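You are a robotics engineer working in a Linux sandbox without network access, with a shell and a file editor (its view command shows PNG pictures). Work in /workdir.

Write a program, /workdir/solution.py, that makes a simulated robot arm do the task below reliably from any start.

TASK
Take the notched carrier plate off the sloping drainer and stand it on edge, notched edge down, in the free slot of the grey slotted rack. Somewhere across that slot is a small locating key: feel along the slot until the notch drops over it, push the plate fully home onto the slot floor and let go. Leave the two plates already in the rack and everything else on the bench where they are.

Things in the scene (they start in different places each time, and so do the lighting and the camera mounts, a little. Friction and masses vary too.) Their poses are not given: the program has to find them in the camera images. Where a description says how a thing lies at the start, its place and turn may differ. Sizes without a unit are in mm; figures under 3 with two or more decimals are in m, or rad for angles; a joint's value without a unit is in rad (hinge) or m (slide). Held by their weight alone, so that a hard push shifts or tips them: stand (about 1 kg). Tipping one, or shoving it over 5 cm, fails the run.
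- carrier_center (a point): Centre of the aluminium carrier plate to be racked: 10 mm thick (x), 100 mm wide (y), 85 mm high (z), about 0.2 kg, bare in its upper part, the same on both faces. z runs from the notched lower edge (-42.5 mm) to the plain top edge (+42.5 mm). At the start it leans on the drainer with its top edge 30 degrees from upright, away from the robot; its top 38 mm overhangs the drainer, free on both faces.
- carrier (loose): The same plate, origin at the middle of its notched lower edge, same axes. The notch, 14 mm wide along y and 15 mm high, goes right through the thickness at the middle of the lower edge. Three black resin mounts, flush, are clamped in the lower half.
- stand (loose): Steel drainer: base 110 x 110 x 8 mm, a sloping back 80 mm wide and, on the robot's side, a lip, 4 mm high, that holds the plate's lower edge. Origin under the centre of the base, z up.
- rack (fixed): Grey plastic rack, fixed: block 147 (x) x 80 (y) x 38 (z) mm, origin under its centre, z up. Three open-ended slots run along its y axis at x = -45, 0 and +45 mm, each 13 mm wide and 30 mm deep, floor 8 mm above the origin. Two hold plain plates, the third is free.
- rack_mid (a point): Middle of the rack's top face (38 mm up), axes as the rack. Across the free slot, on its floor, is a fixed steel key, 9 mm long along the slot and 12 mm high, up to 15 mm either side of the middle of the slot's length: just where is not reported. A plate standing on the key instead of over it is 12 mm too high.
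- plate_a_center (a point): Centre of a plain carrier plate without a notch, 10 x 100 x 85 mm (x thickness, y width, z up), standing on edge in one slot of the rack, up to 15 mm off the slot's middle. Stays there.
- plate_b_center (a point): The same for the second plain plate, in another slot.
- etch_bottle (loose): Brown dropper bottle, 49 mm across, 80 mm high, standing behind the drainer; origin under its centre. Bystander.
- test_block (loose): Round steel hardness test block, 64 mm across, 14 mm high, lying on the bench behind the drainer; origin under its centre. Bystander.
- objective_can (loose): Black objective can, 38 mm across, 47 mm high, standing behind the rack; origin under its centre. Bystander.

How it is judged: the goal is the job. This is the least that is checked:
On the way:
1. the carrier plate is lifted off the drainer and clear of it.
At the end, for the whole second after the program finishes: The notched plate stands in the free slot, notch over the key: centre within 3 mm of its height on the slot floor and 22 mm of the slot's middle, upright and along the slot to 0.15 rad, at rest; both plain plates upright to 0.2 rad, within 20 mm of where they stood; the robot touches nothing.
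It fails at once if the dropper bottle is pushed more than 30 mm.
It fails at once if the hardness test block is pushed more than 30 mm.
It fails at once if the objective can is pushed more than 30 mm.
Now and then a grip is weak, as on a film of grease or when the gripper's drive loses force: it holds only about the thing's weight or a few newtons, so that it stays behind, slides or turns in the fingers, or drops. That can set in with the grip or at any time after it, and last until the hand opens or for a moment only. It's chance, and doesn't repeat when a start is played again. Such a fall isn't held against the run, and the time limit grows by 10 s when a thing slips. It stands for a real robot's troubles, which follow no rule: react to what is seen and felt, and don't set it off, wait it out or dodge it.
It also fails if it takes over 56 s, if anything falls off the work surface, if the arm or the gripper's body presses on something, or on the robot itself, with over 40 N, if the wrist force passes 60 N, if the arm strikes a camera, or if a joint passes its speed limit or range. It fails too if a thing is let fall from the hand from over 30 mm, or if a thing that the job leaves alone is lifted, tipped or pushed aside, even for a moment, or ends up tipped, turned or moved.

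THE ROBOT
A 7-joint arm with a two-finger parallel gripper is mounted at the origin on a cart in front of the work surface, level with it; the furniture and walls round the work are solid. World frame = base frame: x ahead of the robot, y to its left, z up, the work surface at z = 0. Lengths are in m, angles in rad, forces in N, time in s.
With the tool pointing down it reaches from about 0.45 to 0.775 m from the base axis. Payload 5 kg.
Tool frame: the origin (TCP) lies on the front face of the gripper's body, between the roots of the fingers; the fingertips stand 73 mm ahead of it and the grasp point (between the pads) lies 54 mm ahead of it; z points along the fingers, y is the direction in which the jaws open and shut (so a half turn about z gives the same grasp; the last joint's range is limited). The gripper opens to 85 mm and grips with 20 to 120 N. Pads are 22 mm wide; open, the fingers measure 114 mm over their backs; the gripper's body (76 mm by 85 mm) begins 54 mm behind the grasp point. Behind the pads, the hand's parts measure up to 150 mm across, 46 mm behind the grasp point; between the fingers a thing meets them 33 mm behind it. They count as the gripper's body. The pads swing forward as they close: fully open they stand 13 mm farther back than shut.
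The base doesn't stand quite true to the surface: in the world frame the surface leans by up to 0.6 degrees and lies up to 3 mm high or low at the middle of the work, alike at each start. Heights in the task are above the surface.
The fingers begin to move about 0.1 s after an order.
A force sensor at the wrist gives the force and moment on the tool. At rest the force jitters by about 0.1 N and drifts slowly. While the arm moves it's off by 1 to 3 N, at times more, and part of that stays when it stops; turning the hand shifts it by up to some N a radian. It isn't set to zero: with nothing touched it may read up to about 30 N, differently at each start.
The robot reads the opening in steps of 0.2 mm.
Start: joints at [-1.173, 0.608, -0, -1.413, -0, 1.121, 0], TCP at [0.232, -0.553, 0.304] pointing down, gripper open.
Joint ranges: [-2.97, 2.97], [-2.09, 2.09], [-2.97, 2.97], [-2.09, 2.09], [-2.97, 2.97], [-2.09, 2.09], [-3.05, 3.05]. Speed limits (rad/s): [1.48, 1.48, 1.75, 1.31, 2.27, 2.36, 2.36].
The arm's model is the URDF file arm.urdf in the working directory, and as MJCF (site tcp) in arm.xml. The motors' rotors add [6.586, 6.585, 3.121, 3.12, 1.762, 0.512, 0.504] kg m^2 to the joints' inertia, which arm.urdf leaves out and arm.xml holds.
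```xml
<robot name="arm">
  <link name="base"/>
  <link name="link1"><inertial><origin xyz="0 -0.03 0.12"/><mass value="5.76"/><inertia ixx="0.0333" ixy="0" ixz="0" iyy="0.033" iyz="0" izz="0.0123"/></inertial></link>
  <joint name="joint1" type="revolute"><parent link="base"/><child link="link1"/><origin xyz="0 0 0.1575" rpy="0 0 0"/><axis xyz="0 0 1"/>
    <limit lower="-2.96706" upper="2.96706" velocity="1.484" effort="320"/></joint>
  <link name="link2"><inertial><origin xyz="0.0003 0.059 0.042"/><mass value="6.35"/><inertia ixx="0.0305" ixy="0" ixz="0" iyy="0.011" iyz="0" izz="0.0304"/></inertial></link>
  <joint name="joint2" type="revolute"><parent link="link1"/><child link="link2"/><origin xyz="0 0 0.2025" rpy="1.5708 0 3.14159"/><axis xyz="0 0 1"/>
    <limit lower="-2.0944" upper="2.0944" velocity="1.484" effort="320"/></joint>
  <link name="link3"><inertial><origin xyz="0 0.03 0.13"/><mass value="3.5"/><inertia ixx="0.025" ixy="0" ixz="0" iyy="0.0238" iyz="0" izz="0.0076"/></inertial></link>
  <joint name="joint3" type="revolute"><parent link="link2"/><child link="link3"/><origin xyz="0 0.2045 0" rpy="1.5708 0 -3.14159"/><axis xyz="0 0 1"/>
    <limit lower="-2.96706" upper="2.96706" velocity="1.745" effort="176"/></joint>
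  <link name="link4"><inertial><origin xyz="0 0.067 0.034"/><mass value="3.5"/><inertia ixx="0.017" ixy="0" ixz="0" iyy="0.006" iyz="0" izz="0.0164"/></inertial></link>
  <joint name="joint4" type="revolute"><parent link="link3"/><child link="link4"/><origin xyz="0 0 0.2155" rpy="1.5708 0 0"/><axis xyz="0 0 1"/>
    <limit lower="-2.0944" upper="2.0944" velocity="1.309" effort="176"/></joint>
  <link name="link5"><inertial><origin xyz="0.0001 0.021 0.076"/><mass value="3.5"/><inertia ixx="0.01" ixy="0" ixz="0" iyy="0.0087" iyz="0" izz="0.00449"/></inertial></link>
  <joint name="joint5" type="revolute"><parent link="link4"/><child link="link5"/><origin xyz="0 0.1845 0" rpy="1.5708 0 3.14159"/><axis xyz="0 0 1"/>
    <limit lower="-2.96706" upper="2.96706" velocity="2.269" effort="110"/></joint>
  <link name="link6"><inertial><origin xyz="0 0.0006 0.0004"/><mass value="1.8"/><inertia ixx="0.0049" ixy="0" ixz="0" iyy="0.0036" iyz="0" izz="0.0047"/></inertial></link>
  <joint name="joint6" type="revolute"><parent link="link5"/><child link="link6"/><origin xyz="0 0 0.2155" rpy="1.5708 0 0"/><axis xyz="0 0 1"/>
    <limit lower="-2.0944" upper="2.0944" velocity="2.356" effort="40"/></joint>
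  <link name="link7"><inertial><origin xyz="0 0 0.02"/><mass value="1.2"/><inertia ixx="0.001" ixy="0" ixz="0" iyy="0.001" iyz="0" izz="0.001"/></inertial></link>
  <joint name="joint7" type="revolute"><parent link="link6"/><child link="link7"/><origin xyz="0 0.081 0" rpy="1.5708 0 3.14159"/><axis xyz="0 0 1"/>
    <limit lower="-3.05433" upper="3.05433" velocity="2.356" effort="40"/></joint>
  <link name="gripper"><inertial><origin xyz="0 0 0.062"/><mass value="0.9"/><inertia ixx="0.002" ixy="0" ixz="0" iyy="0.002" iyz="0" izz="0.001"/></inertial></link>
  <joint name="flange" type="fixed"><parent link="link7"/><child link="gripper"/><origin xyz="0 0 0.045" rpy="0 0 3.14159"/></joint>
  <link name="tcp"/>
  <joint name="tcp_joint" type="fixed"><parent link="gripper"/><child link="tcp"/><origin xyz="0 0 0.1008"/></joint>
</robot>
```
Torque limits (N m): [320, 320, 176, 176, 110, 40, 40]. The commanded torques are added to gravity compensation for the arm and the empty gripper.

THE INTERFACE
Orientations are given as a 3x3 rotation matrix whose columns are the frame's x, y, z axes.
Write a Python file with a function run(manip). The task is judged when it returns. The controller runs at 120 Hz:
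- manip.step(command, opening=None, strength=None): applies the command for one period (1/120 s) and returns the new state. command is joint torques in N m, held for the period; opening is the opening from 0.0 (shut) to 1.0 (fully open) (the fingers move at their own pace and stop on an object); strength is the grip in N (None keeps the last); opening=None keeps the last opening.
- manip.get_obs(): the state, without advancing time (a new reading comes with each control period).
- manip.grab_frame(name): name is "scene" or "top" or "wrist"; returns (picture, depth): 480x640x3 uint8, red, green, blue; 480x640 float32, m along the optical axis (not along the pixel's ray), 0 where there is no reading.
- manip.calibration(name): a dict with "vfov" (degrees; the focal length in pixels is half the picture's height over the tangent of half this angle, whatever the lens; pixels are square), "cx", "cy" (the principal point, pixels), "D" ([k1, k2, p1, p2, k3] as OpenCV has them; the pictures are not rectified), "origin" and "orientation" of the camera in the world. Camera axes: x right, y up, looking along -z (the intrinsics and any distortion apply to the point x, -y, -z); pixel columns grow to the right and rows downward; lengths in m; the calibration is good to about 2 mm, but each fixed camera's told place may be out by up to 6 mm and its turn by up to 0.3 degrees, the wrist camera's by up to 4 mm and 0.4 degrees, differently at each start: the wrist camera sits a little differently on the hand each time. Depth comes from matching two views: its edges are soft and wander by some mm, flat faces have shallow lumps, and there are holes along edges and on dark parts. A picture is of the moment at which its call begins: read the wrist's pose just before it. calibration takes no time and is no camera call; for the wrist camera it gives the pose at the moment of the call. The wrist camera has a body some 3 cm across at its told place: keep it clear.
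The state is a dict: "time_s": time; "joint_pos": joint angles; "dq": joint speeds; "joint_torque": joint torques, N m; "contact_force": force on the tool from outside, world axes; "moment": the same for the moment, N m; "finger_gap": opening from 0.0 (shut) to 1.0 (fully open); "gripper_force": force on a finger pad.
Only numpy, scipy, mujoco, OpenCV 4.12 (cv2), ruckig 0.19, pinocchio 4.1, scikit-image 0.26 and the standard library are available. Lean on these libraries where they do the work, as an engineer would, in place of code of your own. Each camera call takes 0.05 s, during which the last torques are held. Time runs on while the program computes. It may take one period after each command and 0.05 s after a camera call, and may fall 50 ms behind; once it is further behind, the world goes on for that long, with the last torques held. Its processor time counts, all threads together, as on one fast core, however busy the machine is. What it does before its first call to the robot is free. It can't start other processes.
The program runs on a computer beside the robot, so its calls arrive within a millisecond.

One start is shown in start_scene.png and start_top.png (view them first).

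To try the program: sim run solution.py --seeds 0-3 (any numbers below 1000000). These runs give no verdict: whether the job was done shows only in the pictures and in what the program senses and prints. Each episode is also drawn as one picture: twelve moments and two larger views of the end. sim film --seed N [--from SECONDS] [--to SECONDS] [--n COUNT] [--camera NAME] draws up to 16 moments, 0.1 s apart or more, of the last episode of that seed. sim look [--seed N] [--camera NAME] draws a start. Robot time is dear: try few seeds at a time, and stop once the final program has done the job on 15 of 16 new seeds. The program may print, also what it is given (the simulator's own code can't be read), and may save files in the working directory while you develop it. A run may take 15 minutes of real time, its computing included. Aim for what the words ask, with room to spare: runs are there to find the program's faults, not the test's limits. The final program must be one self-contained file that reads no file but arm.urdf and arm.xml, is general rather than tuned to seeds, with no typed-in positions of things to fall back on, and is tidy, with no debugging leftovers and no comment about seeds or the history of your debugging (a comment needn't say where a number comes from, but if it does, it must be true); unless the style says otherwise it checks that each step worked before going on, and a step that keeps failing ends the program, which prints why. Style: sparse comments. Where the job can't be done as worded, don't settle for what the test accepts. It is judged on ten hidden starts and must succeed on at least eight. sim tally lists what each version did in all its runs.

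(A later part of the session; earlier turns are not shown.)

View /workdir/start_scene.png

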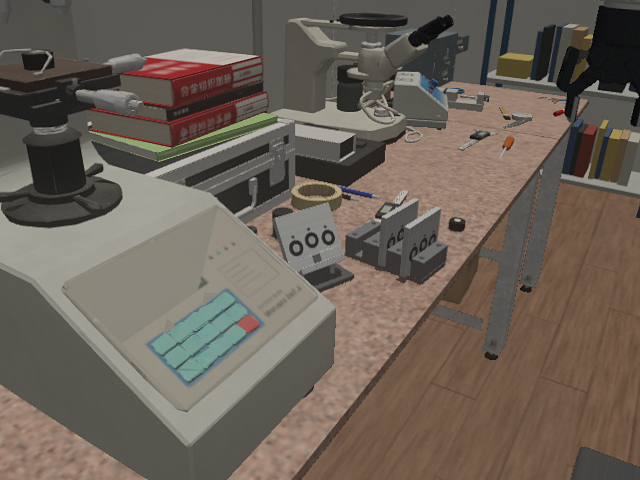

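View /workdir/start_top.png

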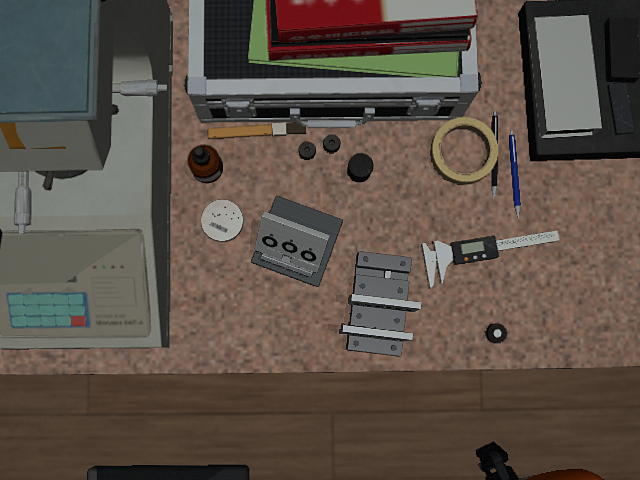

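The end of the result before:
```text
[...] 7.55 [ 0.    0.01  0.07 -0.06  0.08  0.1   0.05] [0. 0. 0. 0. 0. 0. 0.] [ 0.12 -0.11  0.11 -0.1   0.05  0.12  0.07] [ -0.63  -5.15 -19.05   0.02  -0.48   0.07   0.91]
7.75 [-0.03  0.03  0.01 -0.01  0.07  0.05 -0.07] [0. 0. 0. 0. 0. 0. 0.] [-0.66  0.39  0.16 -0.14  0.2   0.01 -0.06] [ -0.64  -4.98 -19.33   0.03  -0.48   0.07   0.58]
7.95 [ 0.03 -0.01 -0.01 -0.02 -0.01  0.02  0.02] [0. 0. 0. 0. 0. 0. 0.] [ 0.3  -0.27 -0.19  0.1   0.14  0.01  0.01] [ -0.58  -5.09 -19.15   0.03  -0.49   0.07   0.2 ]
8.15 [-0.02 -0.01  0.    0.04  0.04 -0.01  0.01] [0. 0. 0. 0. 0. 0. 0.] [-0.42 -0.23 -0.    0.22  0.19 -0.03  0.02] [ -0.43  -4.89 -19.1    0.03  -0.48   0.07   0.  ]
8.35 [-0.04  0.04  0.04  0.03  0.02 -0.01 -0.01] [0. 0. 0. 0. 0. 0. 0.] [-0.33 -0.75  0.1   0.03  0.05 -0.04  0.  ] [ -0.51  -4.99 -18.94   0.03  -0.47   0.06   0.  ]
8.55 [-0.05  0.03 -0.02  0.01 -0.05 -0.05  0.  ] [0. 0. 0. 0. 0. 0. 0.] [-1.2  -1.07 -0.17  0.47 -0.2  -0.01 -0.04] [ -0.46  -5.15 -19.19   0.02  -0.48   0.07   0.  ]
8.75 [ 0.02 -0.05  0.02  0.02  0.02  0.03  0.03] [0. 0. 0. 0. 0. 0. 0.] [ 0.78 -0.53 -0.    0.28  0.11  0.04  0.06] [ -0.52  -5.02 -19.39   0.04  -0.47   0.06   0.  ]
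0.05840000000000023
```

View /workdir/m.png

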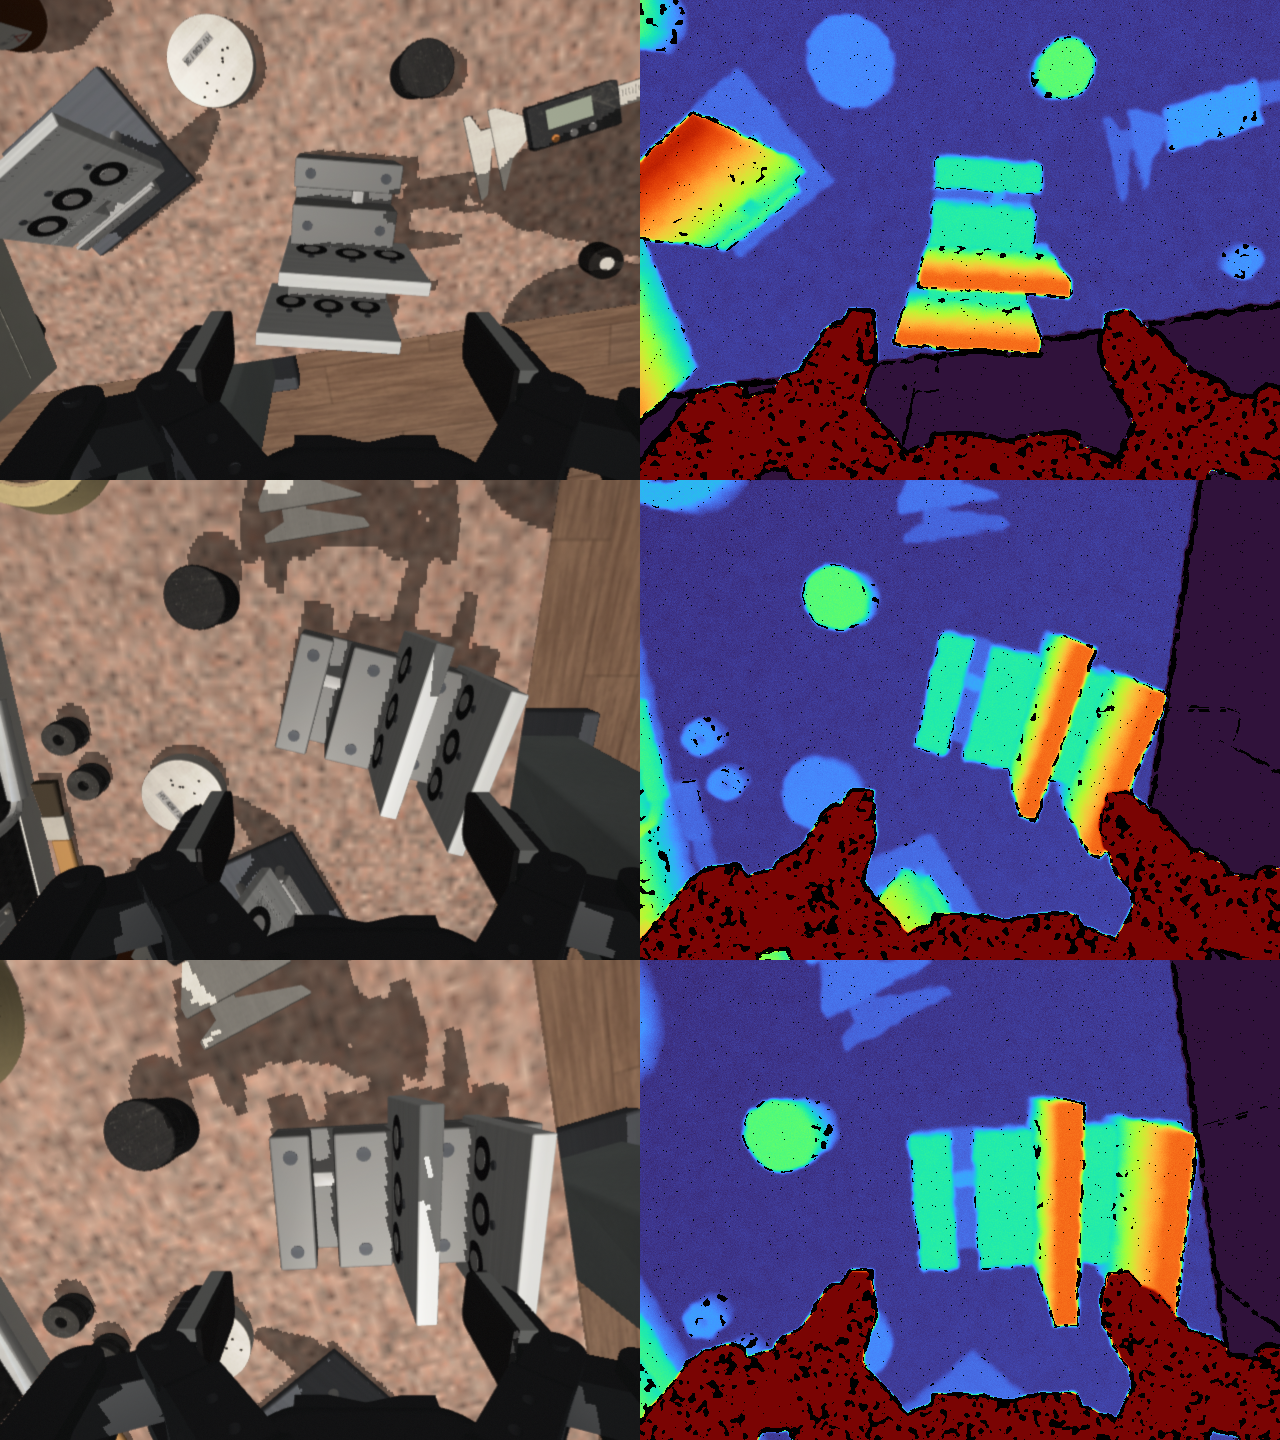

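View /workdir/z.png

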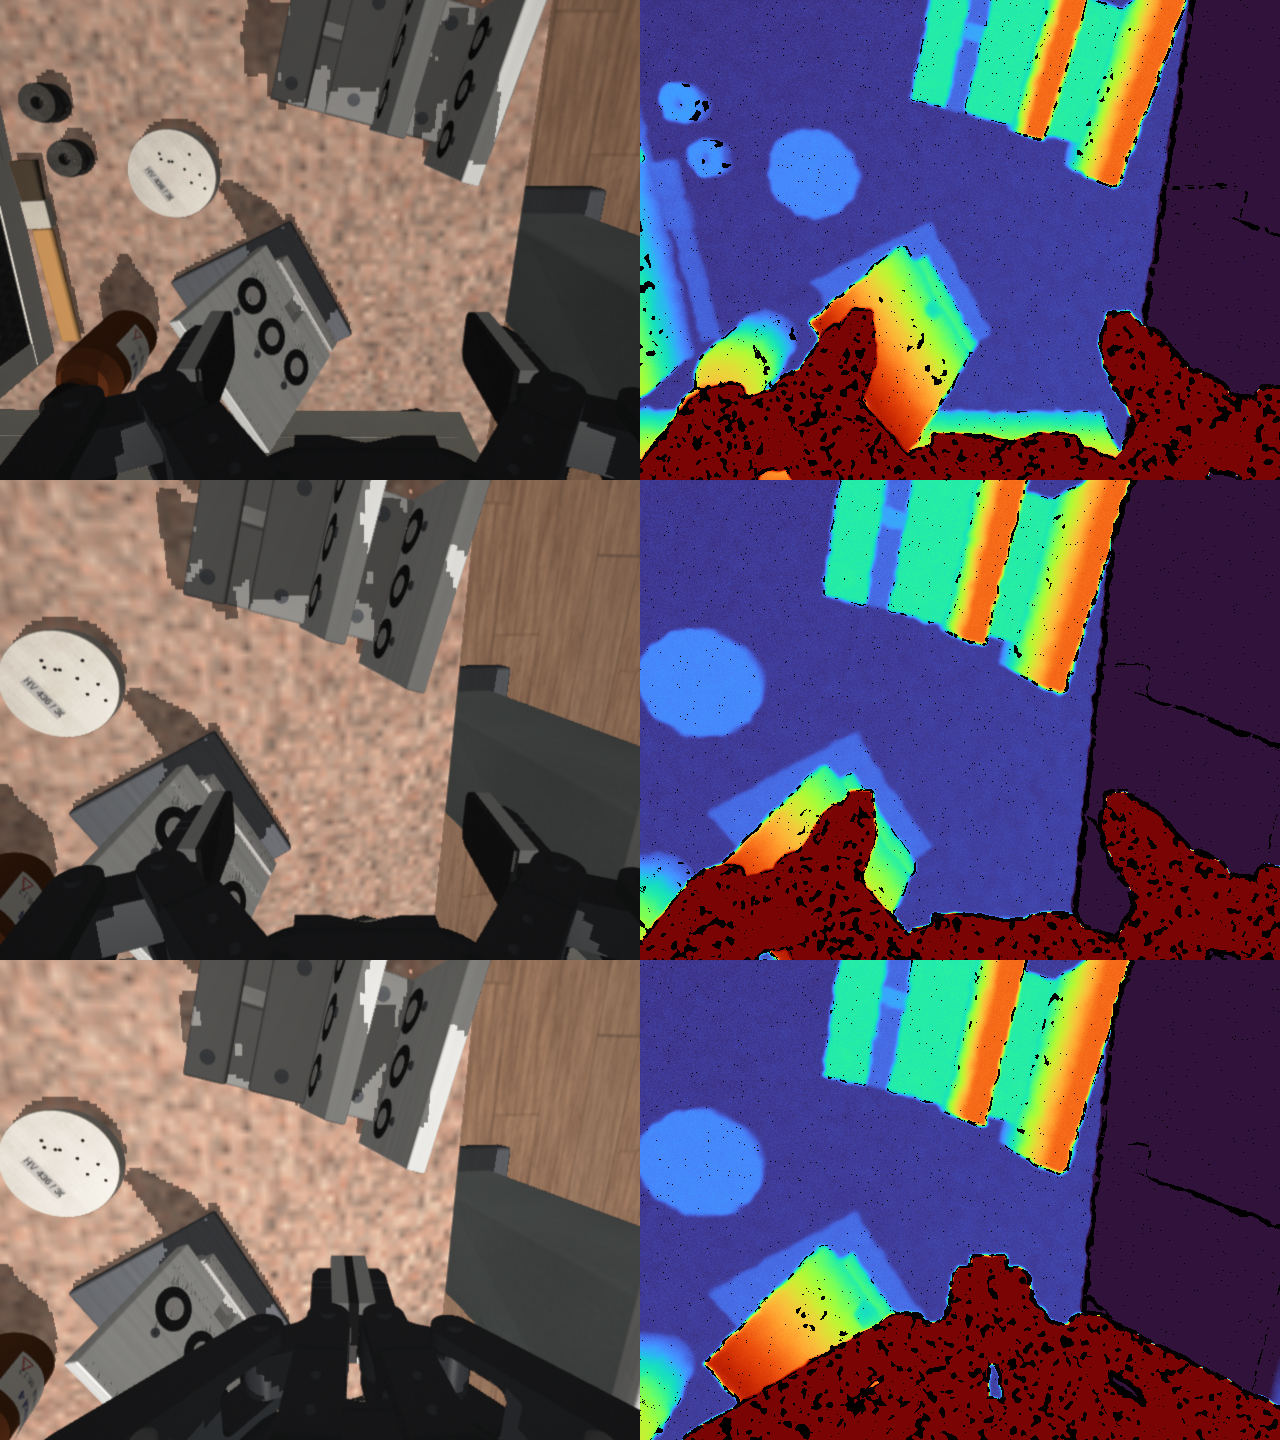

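```bash
cd /workdir; cat > vis.py <<'E'
import itertools

import cv2
import mujoco
import numpy as np
from scipy.spatial.transform import Rotation

cv2.setNumThreads(1)

MM = 1e-3
DT = 1 / 120
X, Y, Z = np.eye(3)

PLATE_HEIGHT = 85 * MM
LEAN = np.radians(30)
SLOTS = np.array([-45, 0, 45]) * MM
SLOT_FLOOR = 8 * MM
SLOT_DEPTH = 30 * MM
KEY_HEIGHT = 12 * MM
KEY_RANGE = 15 * MM


class Failure(Exception):
    pass


def pose(position=(0, 0, 0), rotvec=(0, 0, 0)):
    T = np.eye(4)
    T[:3, :3] = cv2.Rodrigues(np.array(rotvec, float))[0]
    T[:3, 3] = position
    return T


def turned(rotvec):
    return pose(rotvec=rotvec)


def inv(T):
    return np.linalg.inv(T)


def apply(T, points):
    return points @ T[:3, :3].T + T[:3, 3]


def difference(A, B):
    """Shift and rotation vector from pose A to pose B, in their parent's axes."""
    return np.r_[B[:3, 3] - A[:3, 3], Rotation.from_matrix(B[:3, :3] @ A[:3, :3].T).as_rotvec()]


class Shape:
    """A body made of boxes, each given by its low and high corner in mm."""

    def __init__(self, boxes, outlined):
        boxes = np.array(boxes, float) * MM
        self.centres = boxes.mean(axis=1)
        self.halves = (boxes[:, 1] - boxes[:, 0]) / 2
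        points, tangents = [], []
        for centre, half in zip(self.centres[:outlined], self.halves):
            for axis, a, b in itertools.product(range(3), (-1, 1), (-1, 1)):
                for s in np.arange(-half[axis] + 2 * MM, half[axis] - 1.9 * MM, 2 * MM):
                    offset = np.roll([0, a, b], axis) * half
                    offset[axis] = s
                    points.append(centre + offset)
                    tangents.append(np.eye(3)[axis])
        self.edge_points, self.edge_tangents = np.array(points), np.array(tangents)

    def distance(self, points):
        """Signed distance from the surface and its outward normal."""
        offsets = points[:, None] - self.centres
        excess = np.abs(offsets) - self.halves
        distances = np.linalg.norm(np.maximum(excess, 0), axis=2) + np.minimum(excess.max(axis=2), 0)
        nearest = np.arange(len(points)), distances.argmin(axis=1)
        excess = excess[nearest]
        normals = np.maximum(excess, 0) + 1e-9 * np.eye(3)[excess.argmax(axis=1)]
        normals *= np.where(offsets[nearest] < 0, -1, 1) / np.linalg.norm(normals, axis=1, keepdims=True)
        return distances[nearest], normals

    def hidden(self, points, eye):
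        rays = (eye - points)[:, None] + 1e-12
        offsets = self.centres - points[:, None]
        reach = (self.halves - 0.05 * MM) / np.abs(rays)
        enter, leave = (offsets / rays - reach).max(axis=2), (offsets / rays + reach).min(axis=2)
        return ((enter < leave) & (leave > 0)).any(axis=1)

    def volume_points(self):
        return np.vstack([centre + half * (np.indices(n).reshape(3, -1).T * 2 / (n - 1) - 1)
                          for centre, half in zip(self.centres, self.halves)
                          for n in [(half / MM).astype(int) + 2]])


def rack_shape(free):
    ribs = [((a, -40, 0), (b, 40, 38)) for a, b in ((-73.5, -51.5), (-38.5, -6.5), (6.5, 38.5), (51.5, 73.5))]
    plates = [((x - 5, -50, 8), (x + 5, 50, 93)) for x in np.delete(SLOTS, free) / MM]
    return Shape(ribs + [((-73.5, -40, 0), (73.5, 40, 8))] + plates, outlined=4)


PLATE = Shape([((-5, -50, 0), (5, 50, 85))], outlined=1)
RACKS = [rack_shape(free) for free in range(3)]


class View:
    """One picture with its depth, placed in the world."""

    def __init__(self, calibration, picture, depth):
        self.pose = pose(calibration["origin"])
        self.pose[:3, :3] = calibration["orientation"] @ np.diag([1, -1, -1])
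        self.focal = depth.shape[0] / 2 / np.tan(np.radians(calibration["vfov"]) / 2)
        self.K = np.array([[self.focal, 0, calibration["cx"]], [0, self.focal, calibration["cy"]], [0, 0, 1]])
        self.D = np.asarray(calibration["D"], float)
        self.picture = np.sqrt(picture.astype(np.float32))
        self.depth = depth
        rows, columns = np.nonzero(depth[::2, ::2] > 0)
        pixels = 2 * np.c_[columns, rows].astype(np.float32)
        rays = cv2.undistortPoints(pixels[:, None], self.K, self.D)[:, 0]
        self.cloud = apply(self.pose, np.c_[rays, np.ones(len(rays))] * depth[2 * rows, 2 * columns, None])

    def sample(self, image, points):
        """The image's values where world points (n, m, 3) appear, and the points' depths."""
        local = apply(inv(self.pose), points)
        rays = local[..., :2] / local[..., 2:]
        r2 = (rays ** 2).sum(axis=-1, keepdims=True)
        pixels = rays * (1 + r2 * (self.D[0] + r2 * self.D[1])) * self.focal + self.K[:2, 2]
        return cv2.remap(image, pixels.astype(np.float32), None, cv2.INTER_LINEAR), local[..., 2]


def height_map(points, corner, size, cell):
    heights = np.zeros((size[1], size[0]), np.float32)
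    index = np.floor((points[:, :2] - corner) / cell).astype(int)
    inside = ((index >= 0) & (index < size)).all(axis=1)
    np.maximum.at(heights, (index[inside, 1], index[inside, 0]), np.minimum(points[inside, 2], 0.12).astype(np.float32))
    return cv2.GaussianBlur(heights, (0, 0), 0.8)


def bench_height(cloud):
    near = cloud[np.abs(cloud[:, 2]) < 0.03, 2]
    if len(near) < 500:
        raise Failure("the bench is not in view")
    return np.median(near)


def search(cloud, templates, centre, radius, yaws, cell):
    """Best match of point sets standing on the bench: (template number, pose)."""
    floor = bench_height(cloud)
    size = int(2 * radius / cell) | 1
    scene = height_map(cloud - floor * Z, centre - size * cell / 2, (size, size), cell)
    maps = []
    for points in templates:
        shape = (2 * (np.abs(points[:, :2]).max(axis=0) + 12 * MM) / cell).astype(int) | 1
        maps.append(height_map(points, -shape * cell / 2, shape, cell))
    best = np.inf, None, None
    for yaw in yaws:
        spin = cv2.getRotationMatrix2D((size // 2, size // 2), np.degrees(yaw), 1)
        spun = cv2.warpAffine(scene, spin, (size, size))
        for number, heights in enumerate(maps):
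            cost, _, place, _ = cv2.minMaxLoc(cv2.matchTemplate(spun, heights, cv2.TM_SQDIFF))
            cost /= (heights ** 2).sum()
            if cost < best[0]:
                offset = (np.array(place) + np.array(heights.shape[::-1]) // 2 - size // 2) * cell
                best = cost, number, pose([*centre, floor], yaw * Z) @ pose([*offset, 0])
    return best


def edge_offsets(view, shape, T, reach):
    """Visible edge points, directions across them in the picture, and how far off the picture's edges lie."""
    eye = apply(inv(T), view.pose[:3, 3])
    seen = ~shape.hidden(shape.edge_points, eye)
    points, tangents = shape.edge_points[seen], shape.edge_tangents[seen]
    across = np.cross(tangents, points - eye)
    across /= np.linalg.norm(across, axis=1, keepdims=True)
    steps = np.linspace(-reach, reach, 21)
    lines = apply(T, points[:, None] + steps[:, None] * across[:, None])
    colours, depths = view.sample(view.picture, lines)
    measured, _ = view.sample(np.where(view.depth > 0, view.depth, np.nan).astype(np.float32), lines)
    covered = (measured < depths - 15 * MM).any(axis=1) | (colours.sum(axis=2) == 0).any(axis=1)
    slope = np.linalg.norm(colours[:, 2:] - colours[:, :-2], axis=2)
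    steps = steps[1:-1]
    peak = (slope * np.exp(-(steps / reach) ** 2)).argmax(axis=1)
    around = slope ** 2 * (np.abs(steps - steps[peak, None]) < 0.7 * MM)
    offsets = around @ steps / (around.sum(axis=1) + 1e-9)
    good = ~covered & (slope.max(axis=1) / (steps[2] - steps[0]) * MM > 0.6)
    return points[good], across[good], offsets[good]


def fit(view, shape, guess, spread, scales=(6, 6, 4, 4, 3, 2, 2, 1.5, 1, 1, 1, 1)):
    """Refine a pose on depth, then on the picture's edges too. spread: how far the guess may be out, own axes."""
    local = apply(inv(guess), view.cloud)
    low, high = (shape.centres - shape.halves).min(axis=0), (shape.centres + shape.halves).max(axis=0)
    cloud = view.cloud[((local > low - 15 * MM) & (local < high + 15 * MM)).all(axis=1)]
    cloud = cloud[::len(cloud) // 1500 + 1]
    T = guess
    prior = np.diag(1 / np.square(spread))
    for scale in np.array(scales) * MM:
        points = apply(inv(T), cloud)
        errors, normals = shape.distance(points)
        facing = ((apply(inv(T), view.pose[:3, 3]) - points) * normals).sum(axis=1) > 0
        weights = facing / (1 + (errors / scale) ** 2) ** 2 / (5 * MM) ** 2
        support = np.sum(facing & (np.abs(errors) < 2 * MM))
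        if scale <= 2 * MM:
            edge_points, across, offsets = edge_offsets(view, shape, T, 1.5 * scale + 0.5 * MM)
            points, normals, errors = np.r_[points, edge_points], np.r_[normals, across], np.r_[errors, offsets]
            weights = np.r_[weights, 1 / (1 + (2 * offsets / scale) ** 2) ** 2 / (1 * MM) ** 2]
        J = np.c_[normals, np.cross(points, normals)]
        pull = prior @ difference(np.eye(4), inv(T) @ guess)
        step = np.linalg.solve(J.T @ (J * weights[:, None]) + prior, J.T @ (weights * errors) + pull)
        T = T @ pose(step[:3], step[3:])
    return T, agreement(view, shape, T)


def agreement(view, shape, T):
    """Share of the shape's uncovered surface at which the depth picture finds it."""
    eye = apply(inv(T), view.pose[:3, 3])
    grid = np.array(list(itertools.product(np.linspace(-0.8, 0.8, 9), repeat=2)))
    faces = np.vstack([np.insert(grid, axis, side, axis=1) for axis in range(3) for side in (-1, 1)])
    points = (shape.centres[:, None] + shape.halves[:, None] * faces).reshape(-1, 3)
    sight = eye - points
    square_on = (np.tile(np.trunc(faces), (len(shape.centres), 1)) * sight).sum(axis=1) > 0.3 * np.linalg.norm(sight, axis=1)
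    points = points[square_on & ~shape.hidden(points, eye)]
    if len(points) == 0:
        return 0.0
    measured, expected = view.sample(np.where(view.depth > 0, view.depth, np.nan).astype(np.float32), apply(T, points)[:, None])
    errors = (measured - expected)[measured > expected - 15 * MM]
    return np.sum(np.abs(errors) < 4 * MM) / max(len(errors), 20)
E
cat > dbg.py <<'E'
from vis import *
np.set_printoptions(precision=2,suppress=True,linewidth=170)
def draw(v,im,items,S=3,crop=True):
    im=cv2.resize(im[...,::-1].copy(),None,fx=S,fy=S,interpolation=cv2.INTER_CUBIC);al=[]
    for sh,T in items:
        p,a,o=edge_offsets(v,sh,T,2*MM)
        for P,c in((p,(0,255,0)),(p+a*o[:,None],(0,0,255))):
            l=apply(inv(v.pose)@T,P);uv=(l[:,:2]/l[:,2:]*v.focal+v.K[:2,2]+.5)*S-.5;al.append(uv)
            for x in uv: cv2.circle(im,tuple(np.round(x).astype(int).tolist()),1,c,-1)
    return im
def s(T): return np.r_[T[:3,3]*1e3,np.degrees(Rotation.from_matrix(T[:3,:3]).as_euler('ZYX'))]
E
cat > t1.py <<'E'
from dbg import *
import pickle,glob,time
LE=pose((-.02,0,.0105),LEAN*Y)
for f in ['d/cap_1.pkl']+glob.glob('d/probe*'):
    D=pickle.load(open(f,'rb'));t=time.time()
    v=View(*D['top']);c=np.median(v.cloud[np.abs(v.cloud[:,2])<.03,:2],axis=0)
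    yaws=np.radians(np.arange(-90,90,4))
    cr,k,R=search(v.cloud,[r.volume_points() for r in RACKS],c,.35,yaws,.004)
    cp,_,P=search(v.cloud,[apply(LE,PLATE.volume_points())],c,.35,yaws,.004);P=P@LE
    print(cr,k,s(R),cp,s(P),time.time()-t)
R[2,3]=0;P[2,3]=.0105
ims=[]
for T,c,im,dep in D['views']:
    t=time.time();v=View(c,im,dep)
    R1,a=fit(v,RACKS[k],R,[.01,.01,.01,.005,.005,.1]);P1,b=fit(v,PLATE,P,[.01,.01,.01,.05,.05,.1])
    print(s(R1),'%.2f'%a,s(P1),'%.2f'%b,'%.3f'%(time.time()-t),bench_height(v.cloud))
    ims.append(draw(v,im,[(RACKS[k],R1),(PLATE,P1)]))
cv2.imwrite('m.png',ims[2][300:1200,700:1800]);cv2.imwrite('z.png',ims[3])
E
python t1.py
```

View /workdir/m.png

View /workdir/z.png

View /workdir/pics/film_4_2.png

```text
0.06977456 0 [ 497.61 -413.43    4.05   14.      0.      0.  ] 0.16891861 [ 441.14 -206.94   14.55  -14.     30.     -0.  ] 0.19779634475708008
0.08442417 2 [ 495.72 -380.24   10.63  -14.      0.      0.  ] 0.16928136 [ 848.24 -812.24   21.13   86.     30.      0.  ] 0.14765381813049316
[ 490.19 -379.41   -1.9   -14.21    0.07    0.03] 0.93 [ 848.24 -812.24   10.5    86.     30.      0.  ] 0.00 0.083 -0.002379887434804606
[ 491.21 -376.83   -2.14  -14.31    0.08   -0.05] 0.94 [ 848.24 -812.24   10.5    86.     30.      0.  ] 0.00 0.084 -0.0027016510365798774
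[ 492.07 -376.82   -1.93  -14.5     0.14   -0.07] 0.97 [ 848.24 -812.24   10.5    86.     30.      0.  ] 0.00 0.087 -0.0028997841488068166
[ 491.14 -376.69   -1.56  -13.98    0.12   -0.05] 0.96 [ 848.24 -812.24   10.5    86.     30.      0.  ] 0.00 0.088 -0.00208929605603575
[ 490.83 -376.6    -1.6   -14.5     0.04    0.  ] 0.98 [ 848.24 -812.24   10.5    86.     30.      0.  ] 0.20 0.082 -0.001967331614867951
[ 490.66 -376.83   -1.56  -14.37    0.11   -0.01] 0.96 [ 848.24 -812.24   10.5    86.     30.      0.  ] 0.20 0.085 -0.002099095415536323
```

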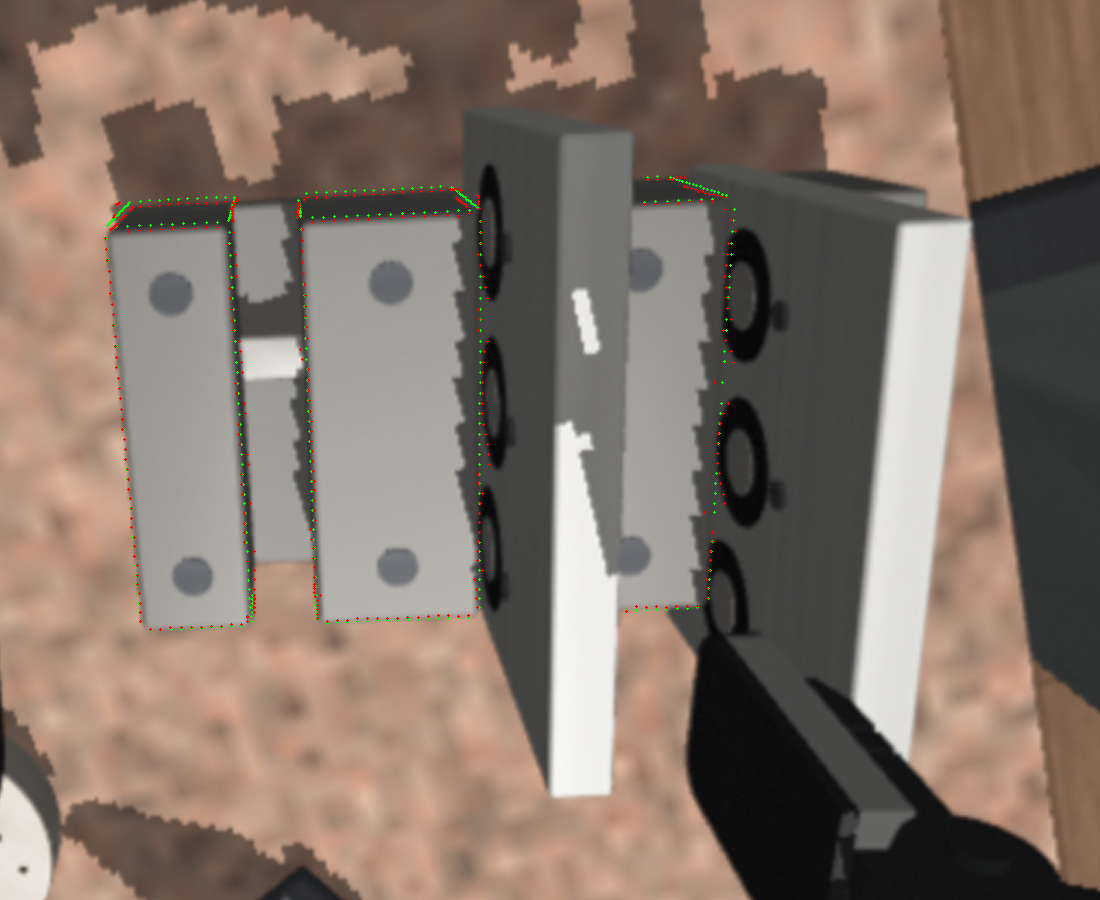

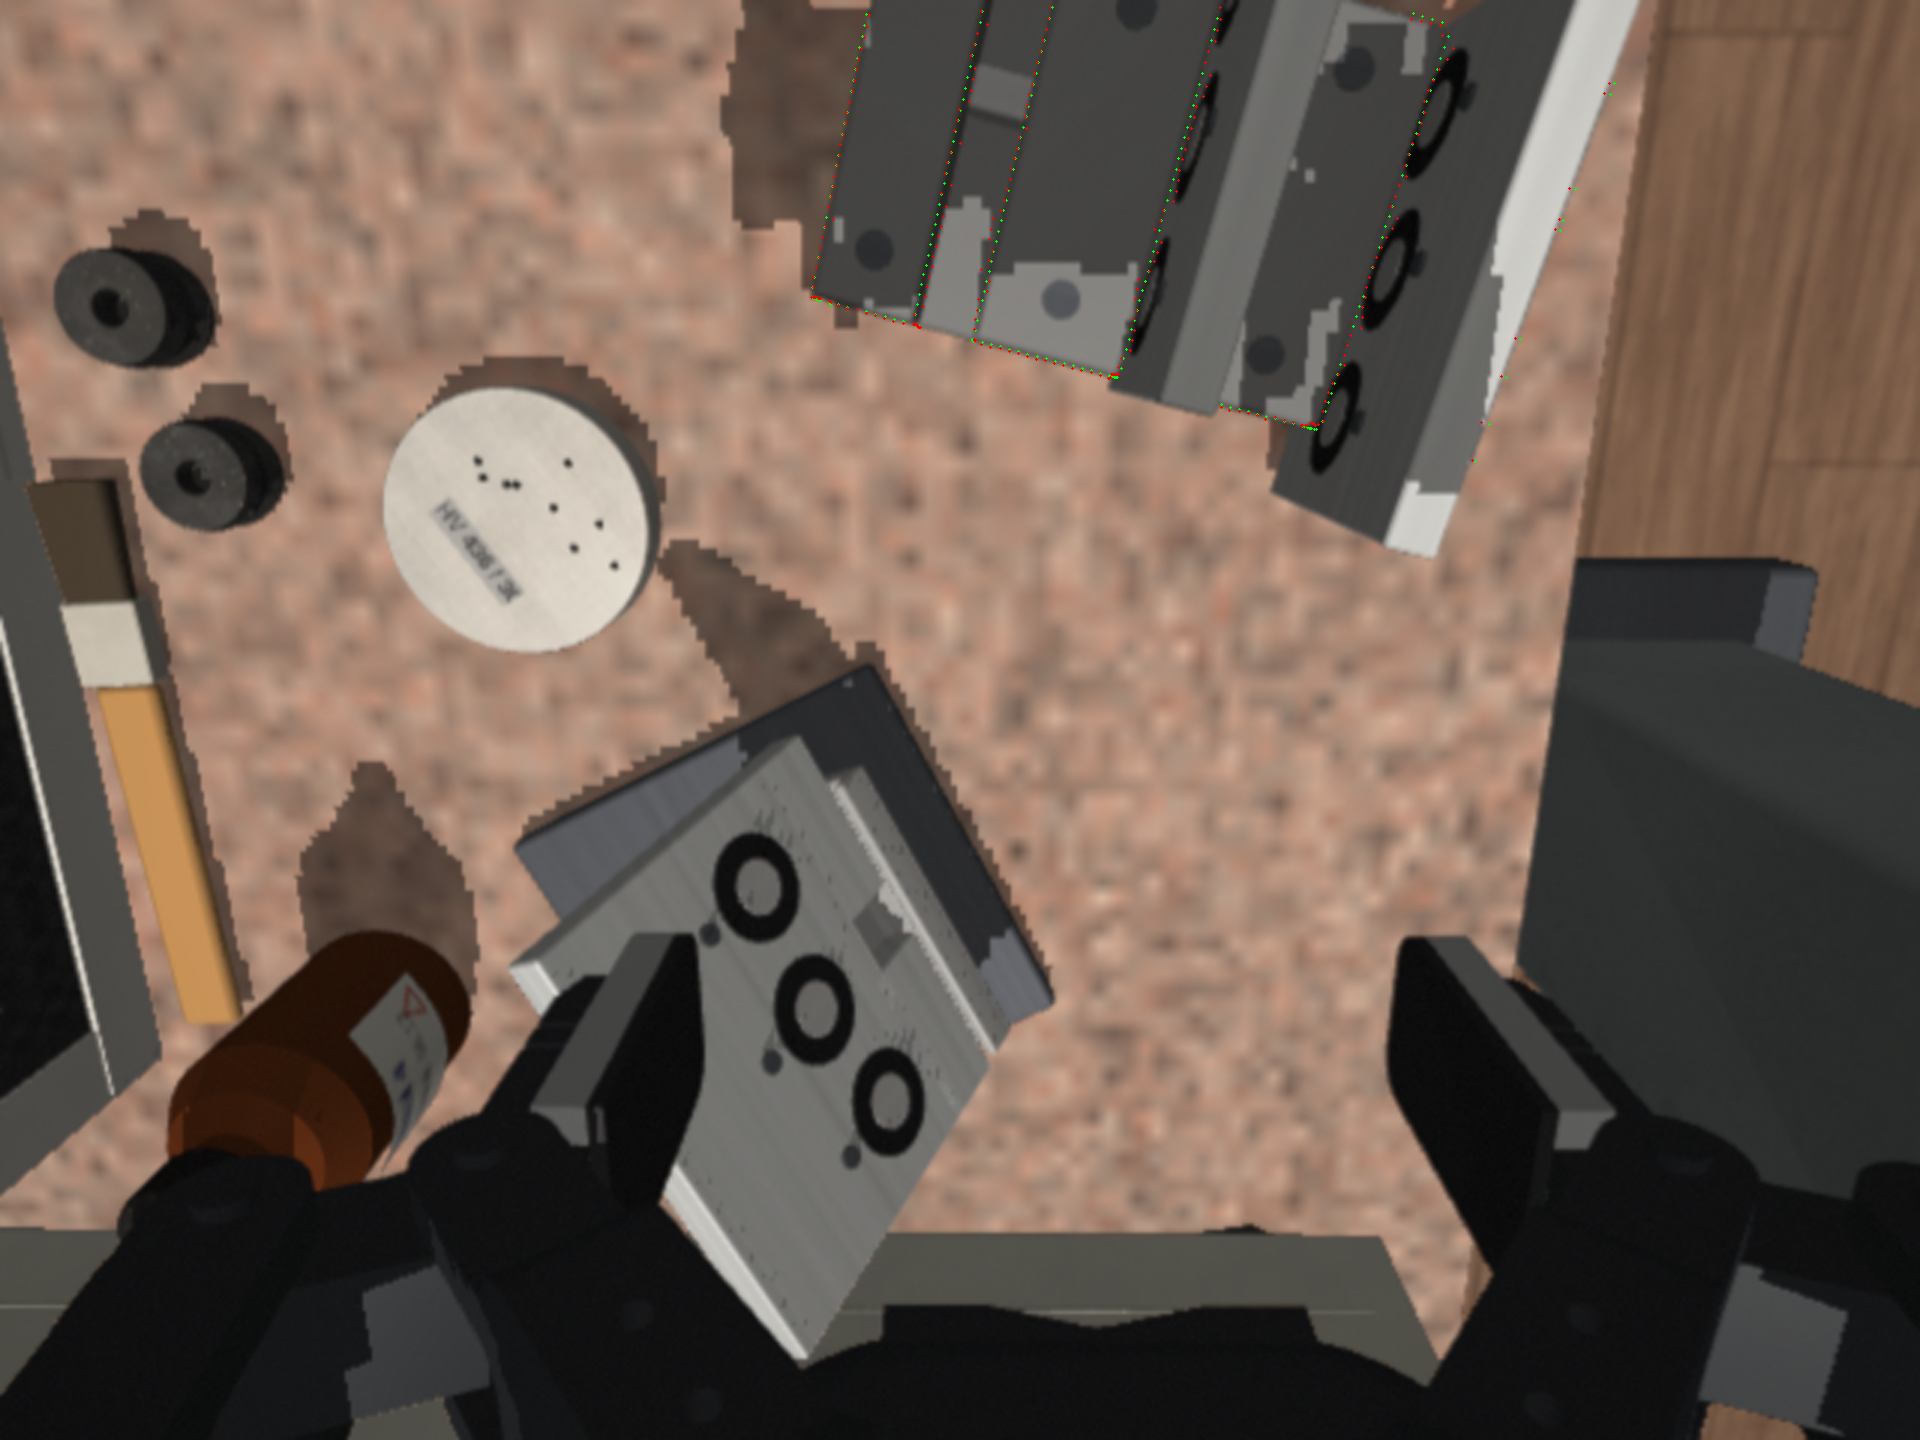

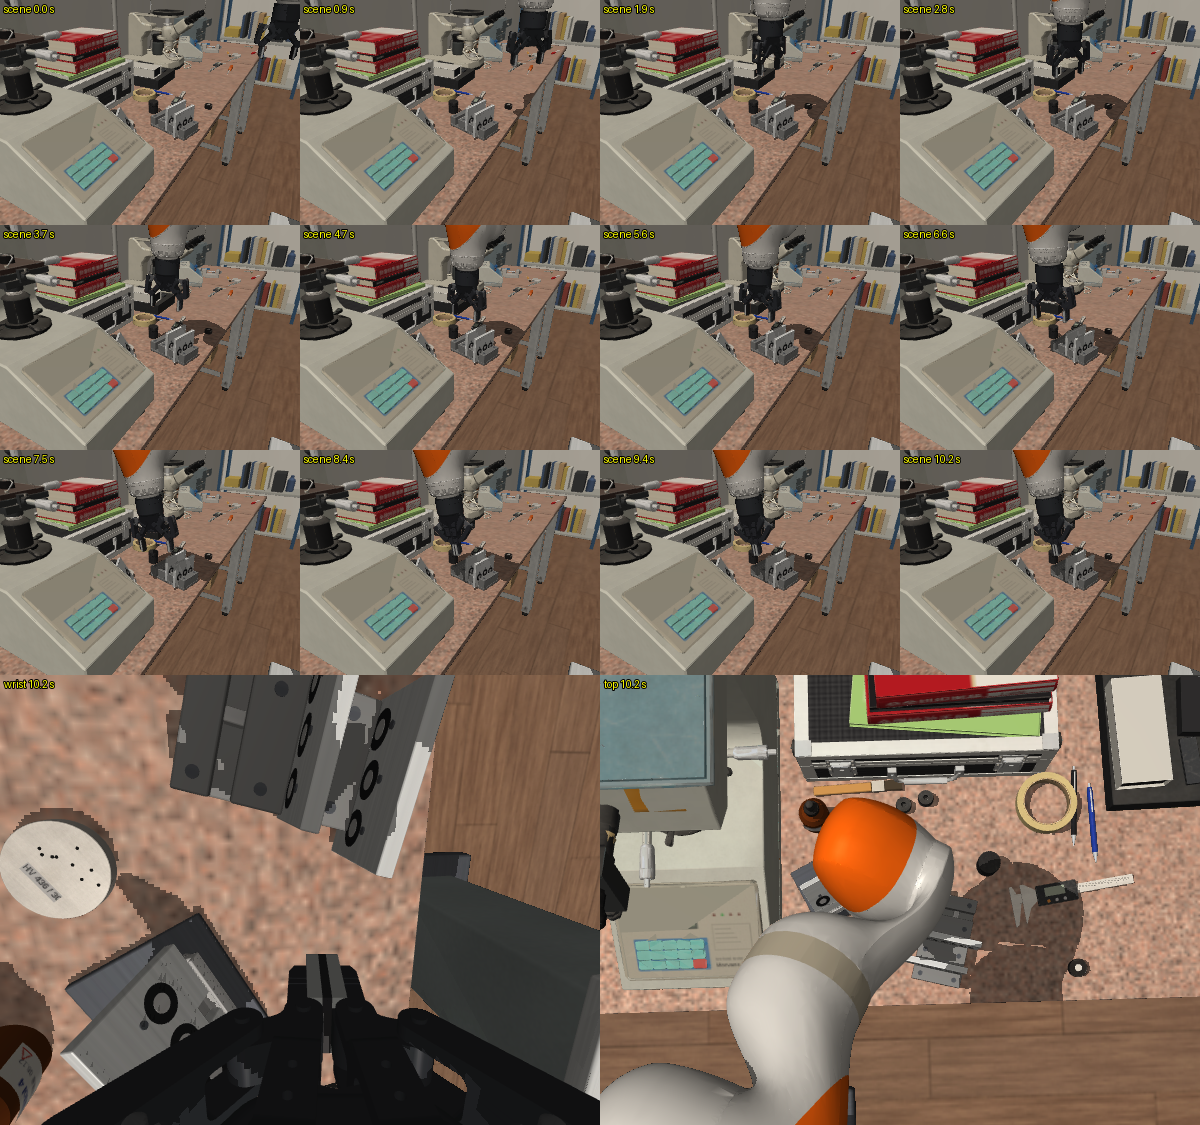

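```bash
cd /workdir; cat > t2.py <<'E'
from dbg import *
import pickle,glob,time
D=pickle.load(open(glob.glob('d/probe*')[0],'rb'))
P=pose((.55,-.225,.025),.5*Z)@turned(LEAN*Y)
R=pose((.491,-.377,-.002),-.25*Z)
pts=[]
for T,c,im,dep in D['views']:
    v=View(c,im,dep)
    P1,b=fit(v,PLATE,P,[.01,.01,.01,.05,.05,.1]);P1,b=fit(v,PLATE,P1,[.01,.01,.01,.05,.05,.1])
    print(s(P1),b)
    if b>.7:
        F=P1@turned(-LEAN*Y);l=apply(inv(F),v.cloud);pts.append(l[(np.abs(l[:,:2])<.09).all(1)])
    R1,a=fit(v,RACKS[2],R,[.01,.01,.01,.005,.005,.1])
    l=apply(inv(R1),v.cloud)*1e3
    m=(np.abs(l[:,1])<30)
    print('  top',np.median(l[m&(np.abs(l[:,0]-62)<6),2]),np.median(l[m&(np.abs(l[:,0]-25)<6),2]),'bench',np.median(l[m&(np.abs(l[:,0]-95)<6),2]),'plate',np.median(l[m&(np.abs(l[:,0])<2)&(l[:,2]>80),2]))
    p,a,o=edge_offsets(v,RACKS[2],R1,2*MM)
    for nm,ax,val in [('x',0,73.5),('x',0,51.5),('x',0,38.5),('y',1,40),('y',1,-40)]:
        k=(np.abs(p[:,ax]*1e3-val)<.01)&(p[:,2]>.0379)
        if k.any():print('   ',nm,val,k.sum(),'%.2f'%np.median(o[k]*a[k,ax]*1e3),end='')
    print()
l=np.vstack(pts);im=np.full((600,1600,3),255,np.uint8)
for i,k in enumerate([np.abs(l[:,1])<.003,(np.abs(l[:,1])>.02)&(np.abs(l[:,1])<.056)]):
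    q=l[k];u=(q[:,0]*4000+400+800*i).astype(int);w=(400-q[:,2]*4000).astype(int);ok=(w>=0)&(w<600);im[w[ok],u[ok]]=0
cv2.imwrite('m.png',im)
E
python t2.py
```

View /workdir/m.png

```text
[ 558.97 -215.92   32.52   26.79   29.34    0.05] 0.8609625668449198
  top 38.54336232061144 38.77391059043076 bench -0.723523248590396 plate 93.49637481960252
    x 73.5 39 0.01    x 51.5 39 0.00    x 38.5 39 0.04    y 40 28 -0.24    y -40 28 0.39
[ 549.39 -218.96   16.54   28.89   31.55    0.07] 0.4788732394366197
  top 226.85111268216917 223.6952066588094 bench 212.89686863436754 plate 131.31418157455914
    x 73.5 39 -0.31    x 51.5 39 0.12    x 38.5 39 -0.05    y 40 32 -0.42    y -40 30 0.48
[ 545.5  -222.45   25.94   27.47   29.95   -0.88] 0.0
  top 184.50100465097867 39.53184367894763 bench 173.04464355475005 plate 93.80847587867734
    x 73.5 39 0.01    x 51.5 39 0.12    x 38.5 39 -0.20    y 40 33 -0.29    y -40 32 0.71
[ 560.03 -212.82   32.42   26.8    29.19    0.03] 0.9052631578947369
  top 37.90220054957218 38.09164080086079 bench -1.2090593220673624 plate 92.91562358557664
    x 73.5 27 -0.10    x 51.5 30 -1.11    x 38.5 32 0.28    y 40 36 0.39    y -40 4 0.78
[ 553.79 -216.21   22.81   26.59   30.48   -0.54] 0.8070175438596491
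  top 38.064062823425786 38.23686783359821 bench -1.1865601469513802 plate 92.98024952802864
    x 73.5 27 -0.16    x 51.5 30 -0.90    x 38.5 32 0.59    y 40 33 0.06    y -40 9 0.63
[ 559.27 -212.53   32.91   27.6    29.16    0.78] 0.85
  top 37.97074506338783 38.066511854466015 bench -1.0793734176558272 plate 92.98293870469693
    x 73.5 28 -0.15    x 51.5 31 -0.83    x 38.5 33 0.56    y 40 34 -1.61    y -40 9 -0.78
```

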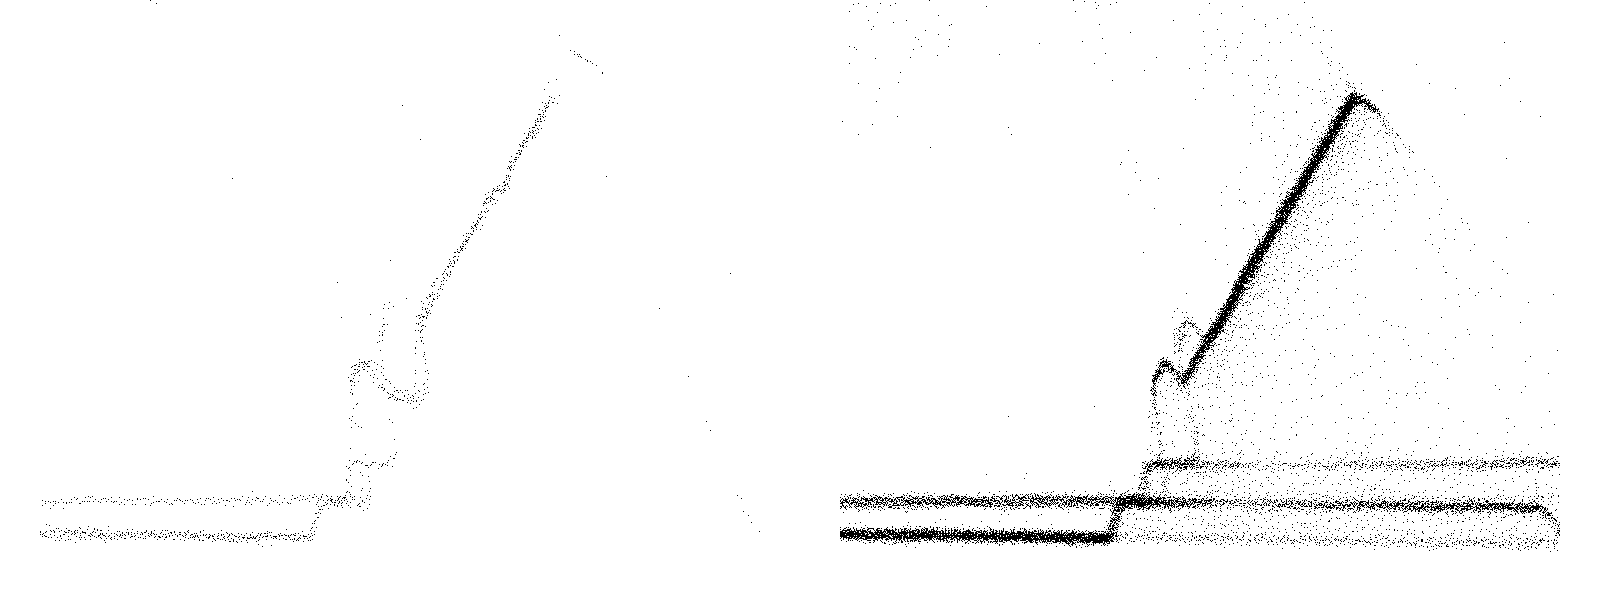

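```bash
cd /workdir; cat > t3.py <<'E'
from dbg import *
import pickle,glob,time
D=pickle.load(open(glob.glob('d/probe*')[0],'rb'))
m=mujoco.MjModel.from_xml_path('arm.xml');d=mujoco.MjData(m)
V=[(T,c,im,dep) for T,c,im,dep in D['views'][:5]]
for f in('d/cap_0.pkl','d/cap_1.pkl'):
    E=pickle.load(open(f,'rb'));d.qpos[:]=E['obs']['joint_pos'];mujoco.mj_forward(m,d);T=pose(d.site_xpos[0]);T[:3,:3]=d.site_xmat[0].reshape(3,3)
    V.append((T,)+E['wrist'])
PADS=Shape([((-11,42.5,22.5),(11,50,60)),((-11,-50,22.5),(11,-42.5,60))],2)
for T,c,im,dep in V:
    v=View(c,im,dep);T1,a=fit(v,PADS,T,[.003]*3+[1e-4]*3);print(s(inv(T)@T1),a)
o=draw(v,(np.sqrt(im/255)*255).astype(np.uint8),[(PADS,T1)],4)
cv2.imwrite('m.png',o[1150:1700,550:2250])
E
python t3.py
```

View /workdir/m.png

```text
[ -0.76   0.76 -11.01  -0.     0.    -0.  ] 0.7142857142857143
[-1.59  0.69 -9.76  0.   -0.   -0.  ] 0.7818181818181819
[ -1.18   0.77 -10.86  -0.     0.     0.  ] 0.7757847533632287
[ -1.62   0.77 -10.55   0.    -0.    -0.  ] 0.7798165137614679
[-1.77  0.72 -9.6   0.   -0.   -0.  ] 0.7972350230414746
[ -0.96   0.93 -10.68  -0.     0.     0.  ] 0.7229437229437229
[-0.73 -2.07 -6.06 -0.   -0.    0.  ] 0.7854406130268199
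```

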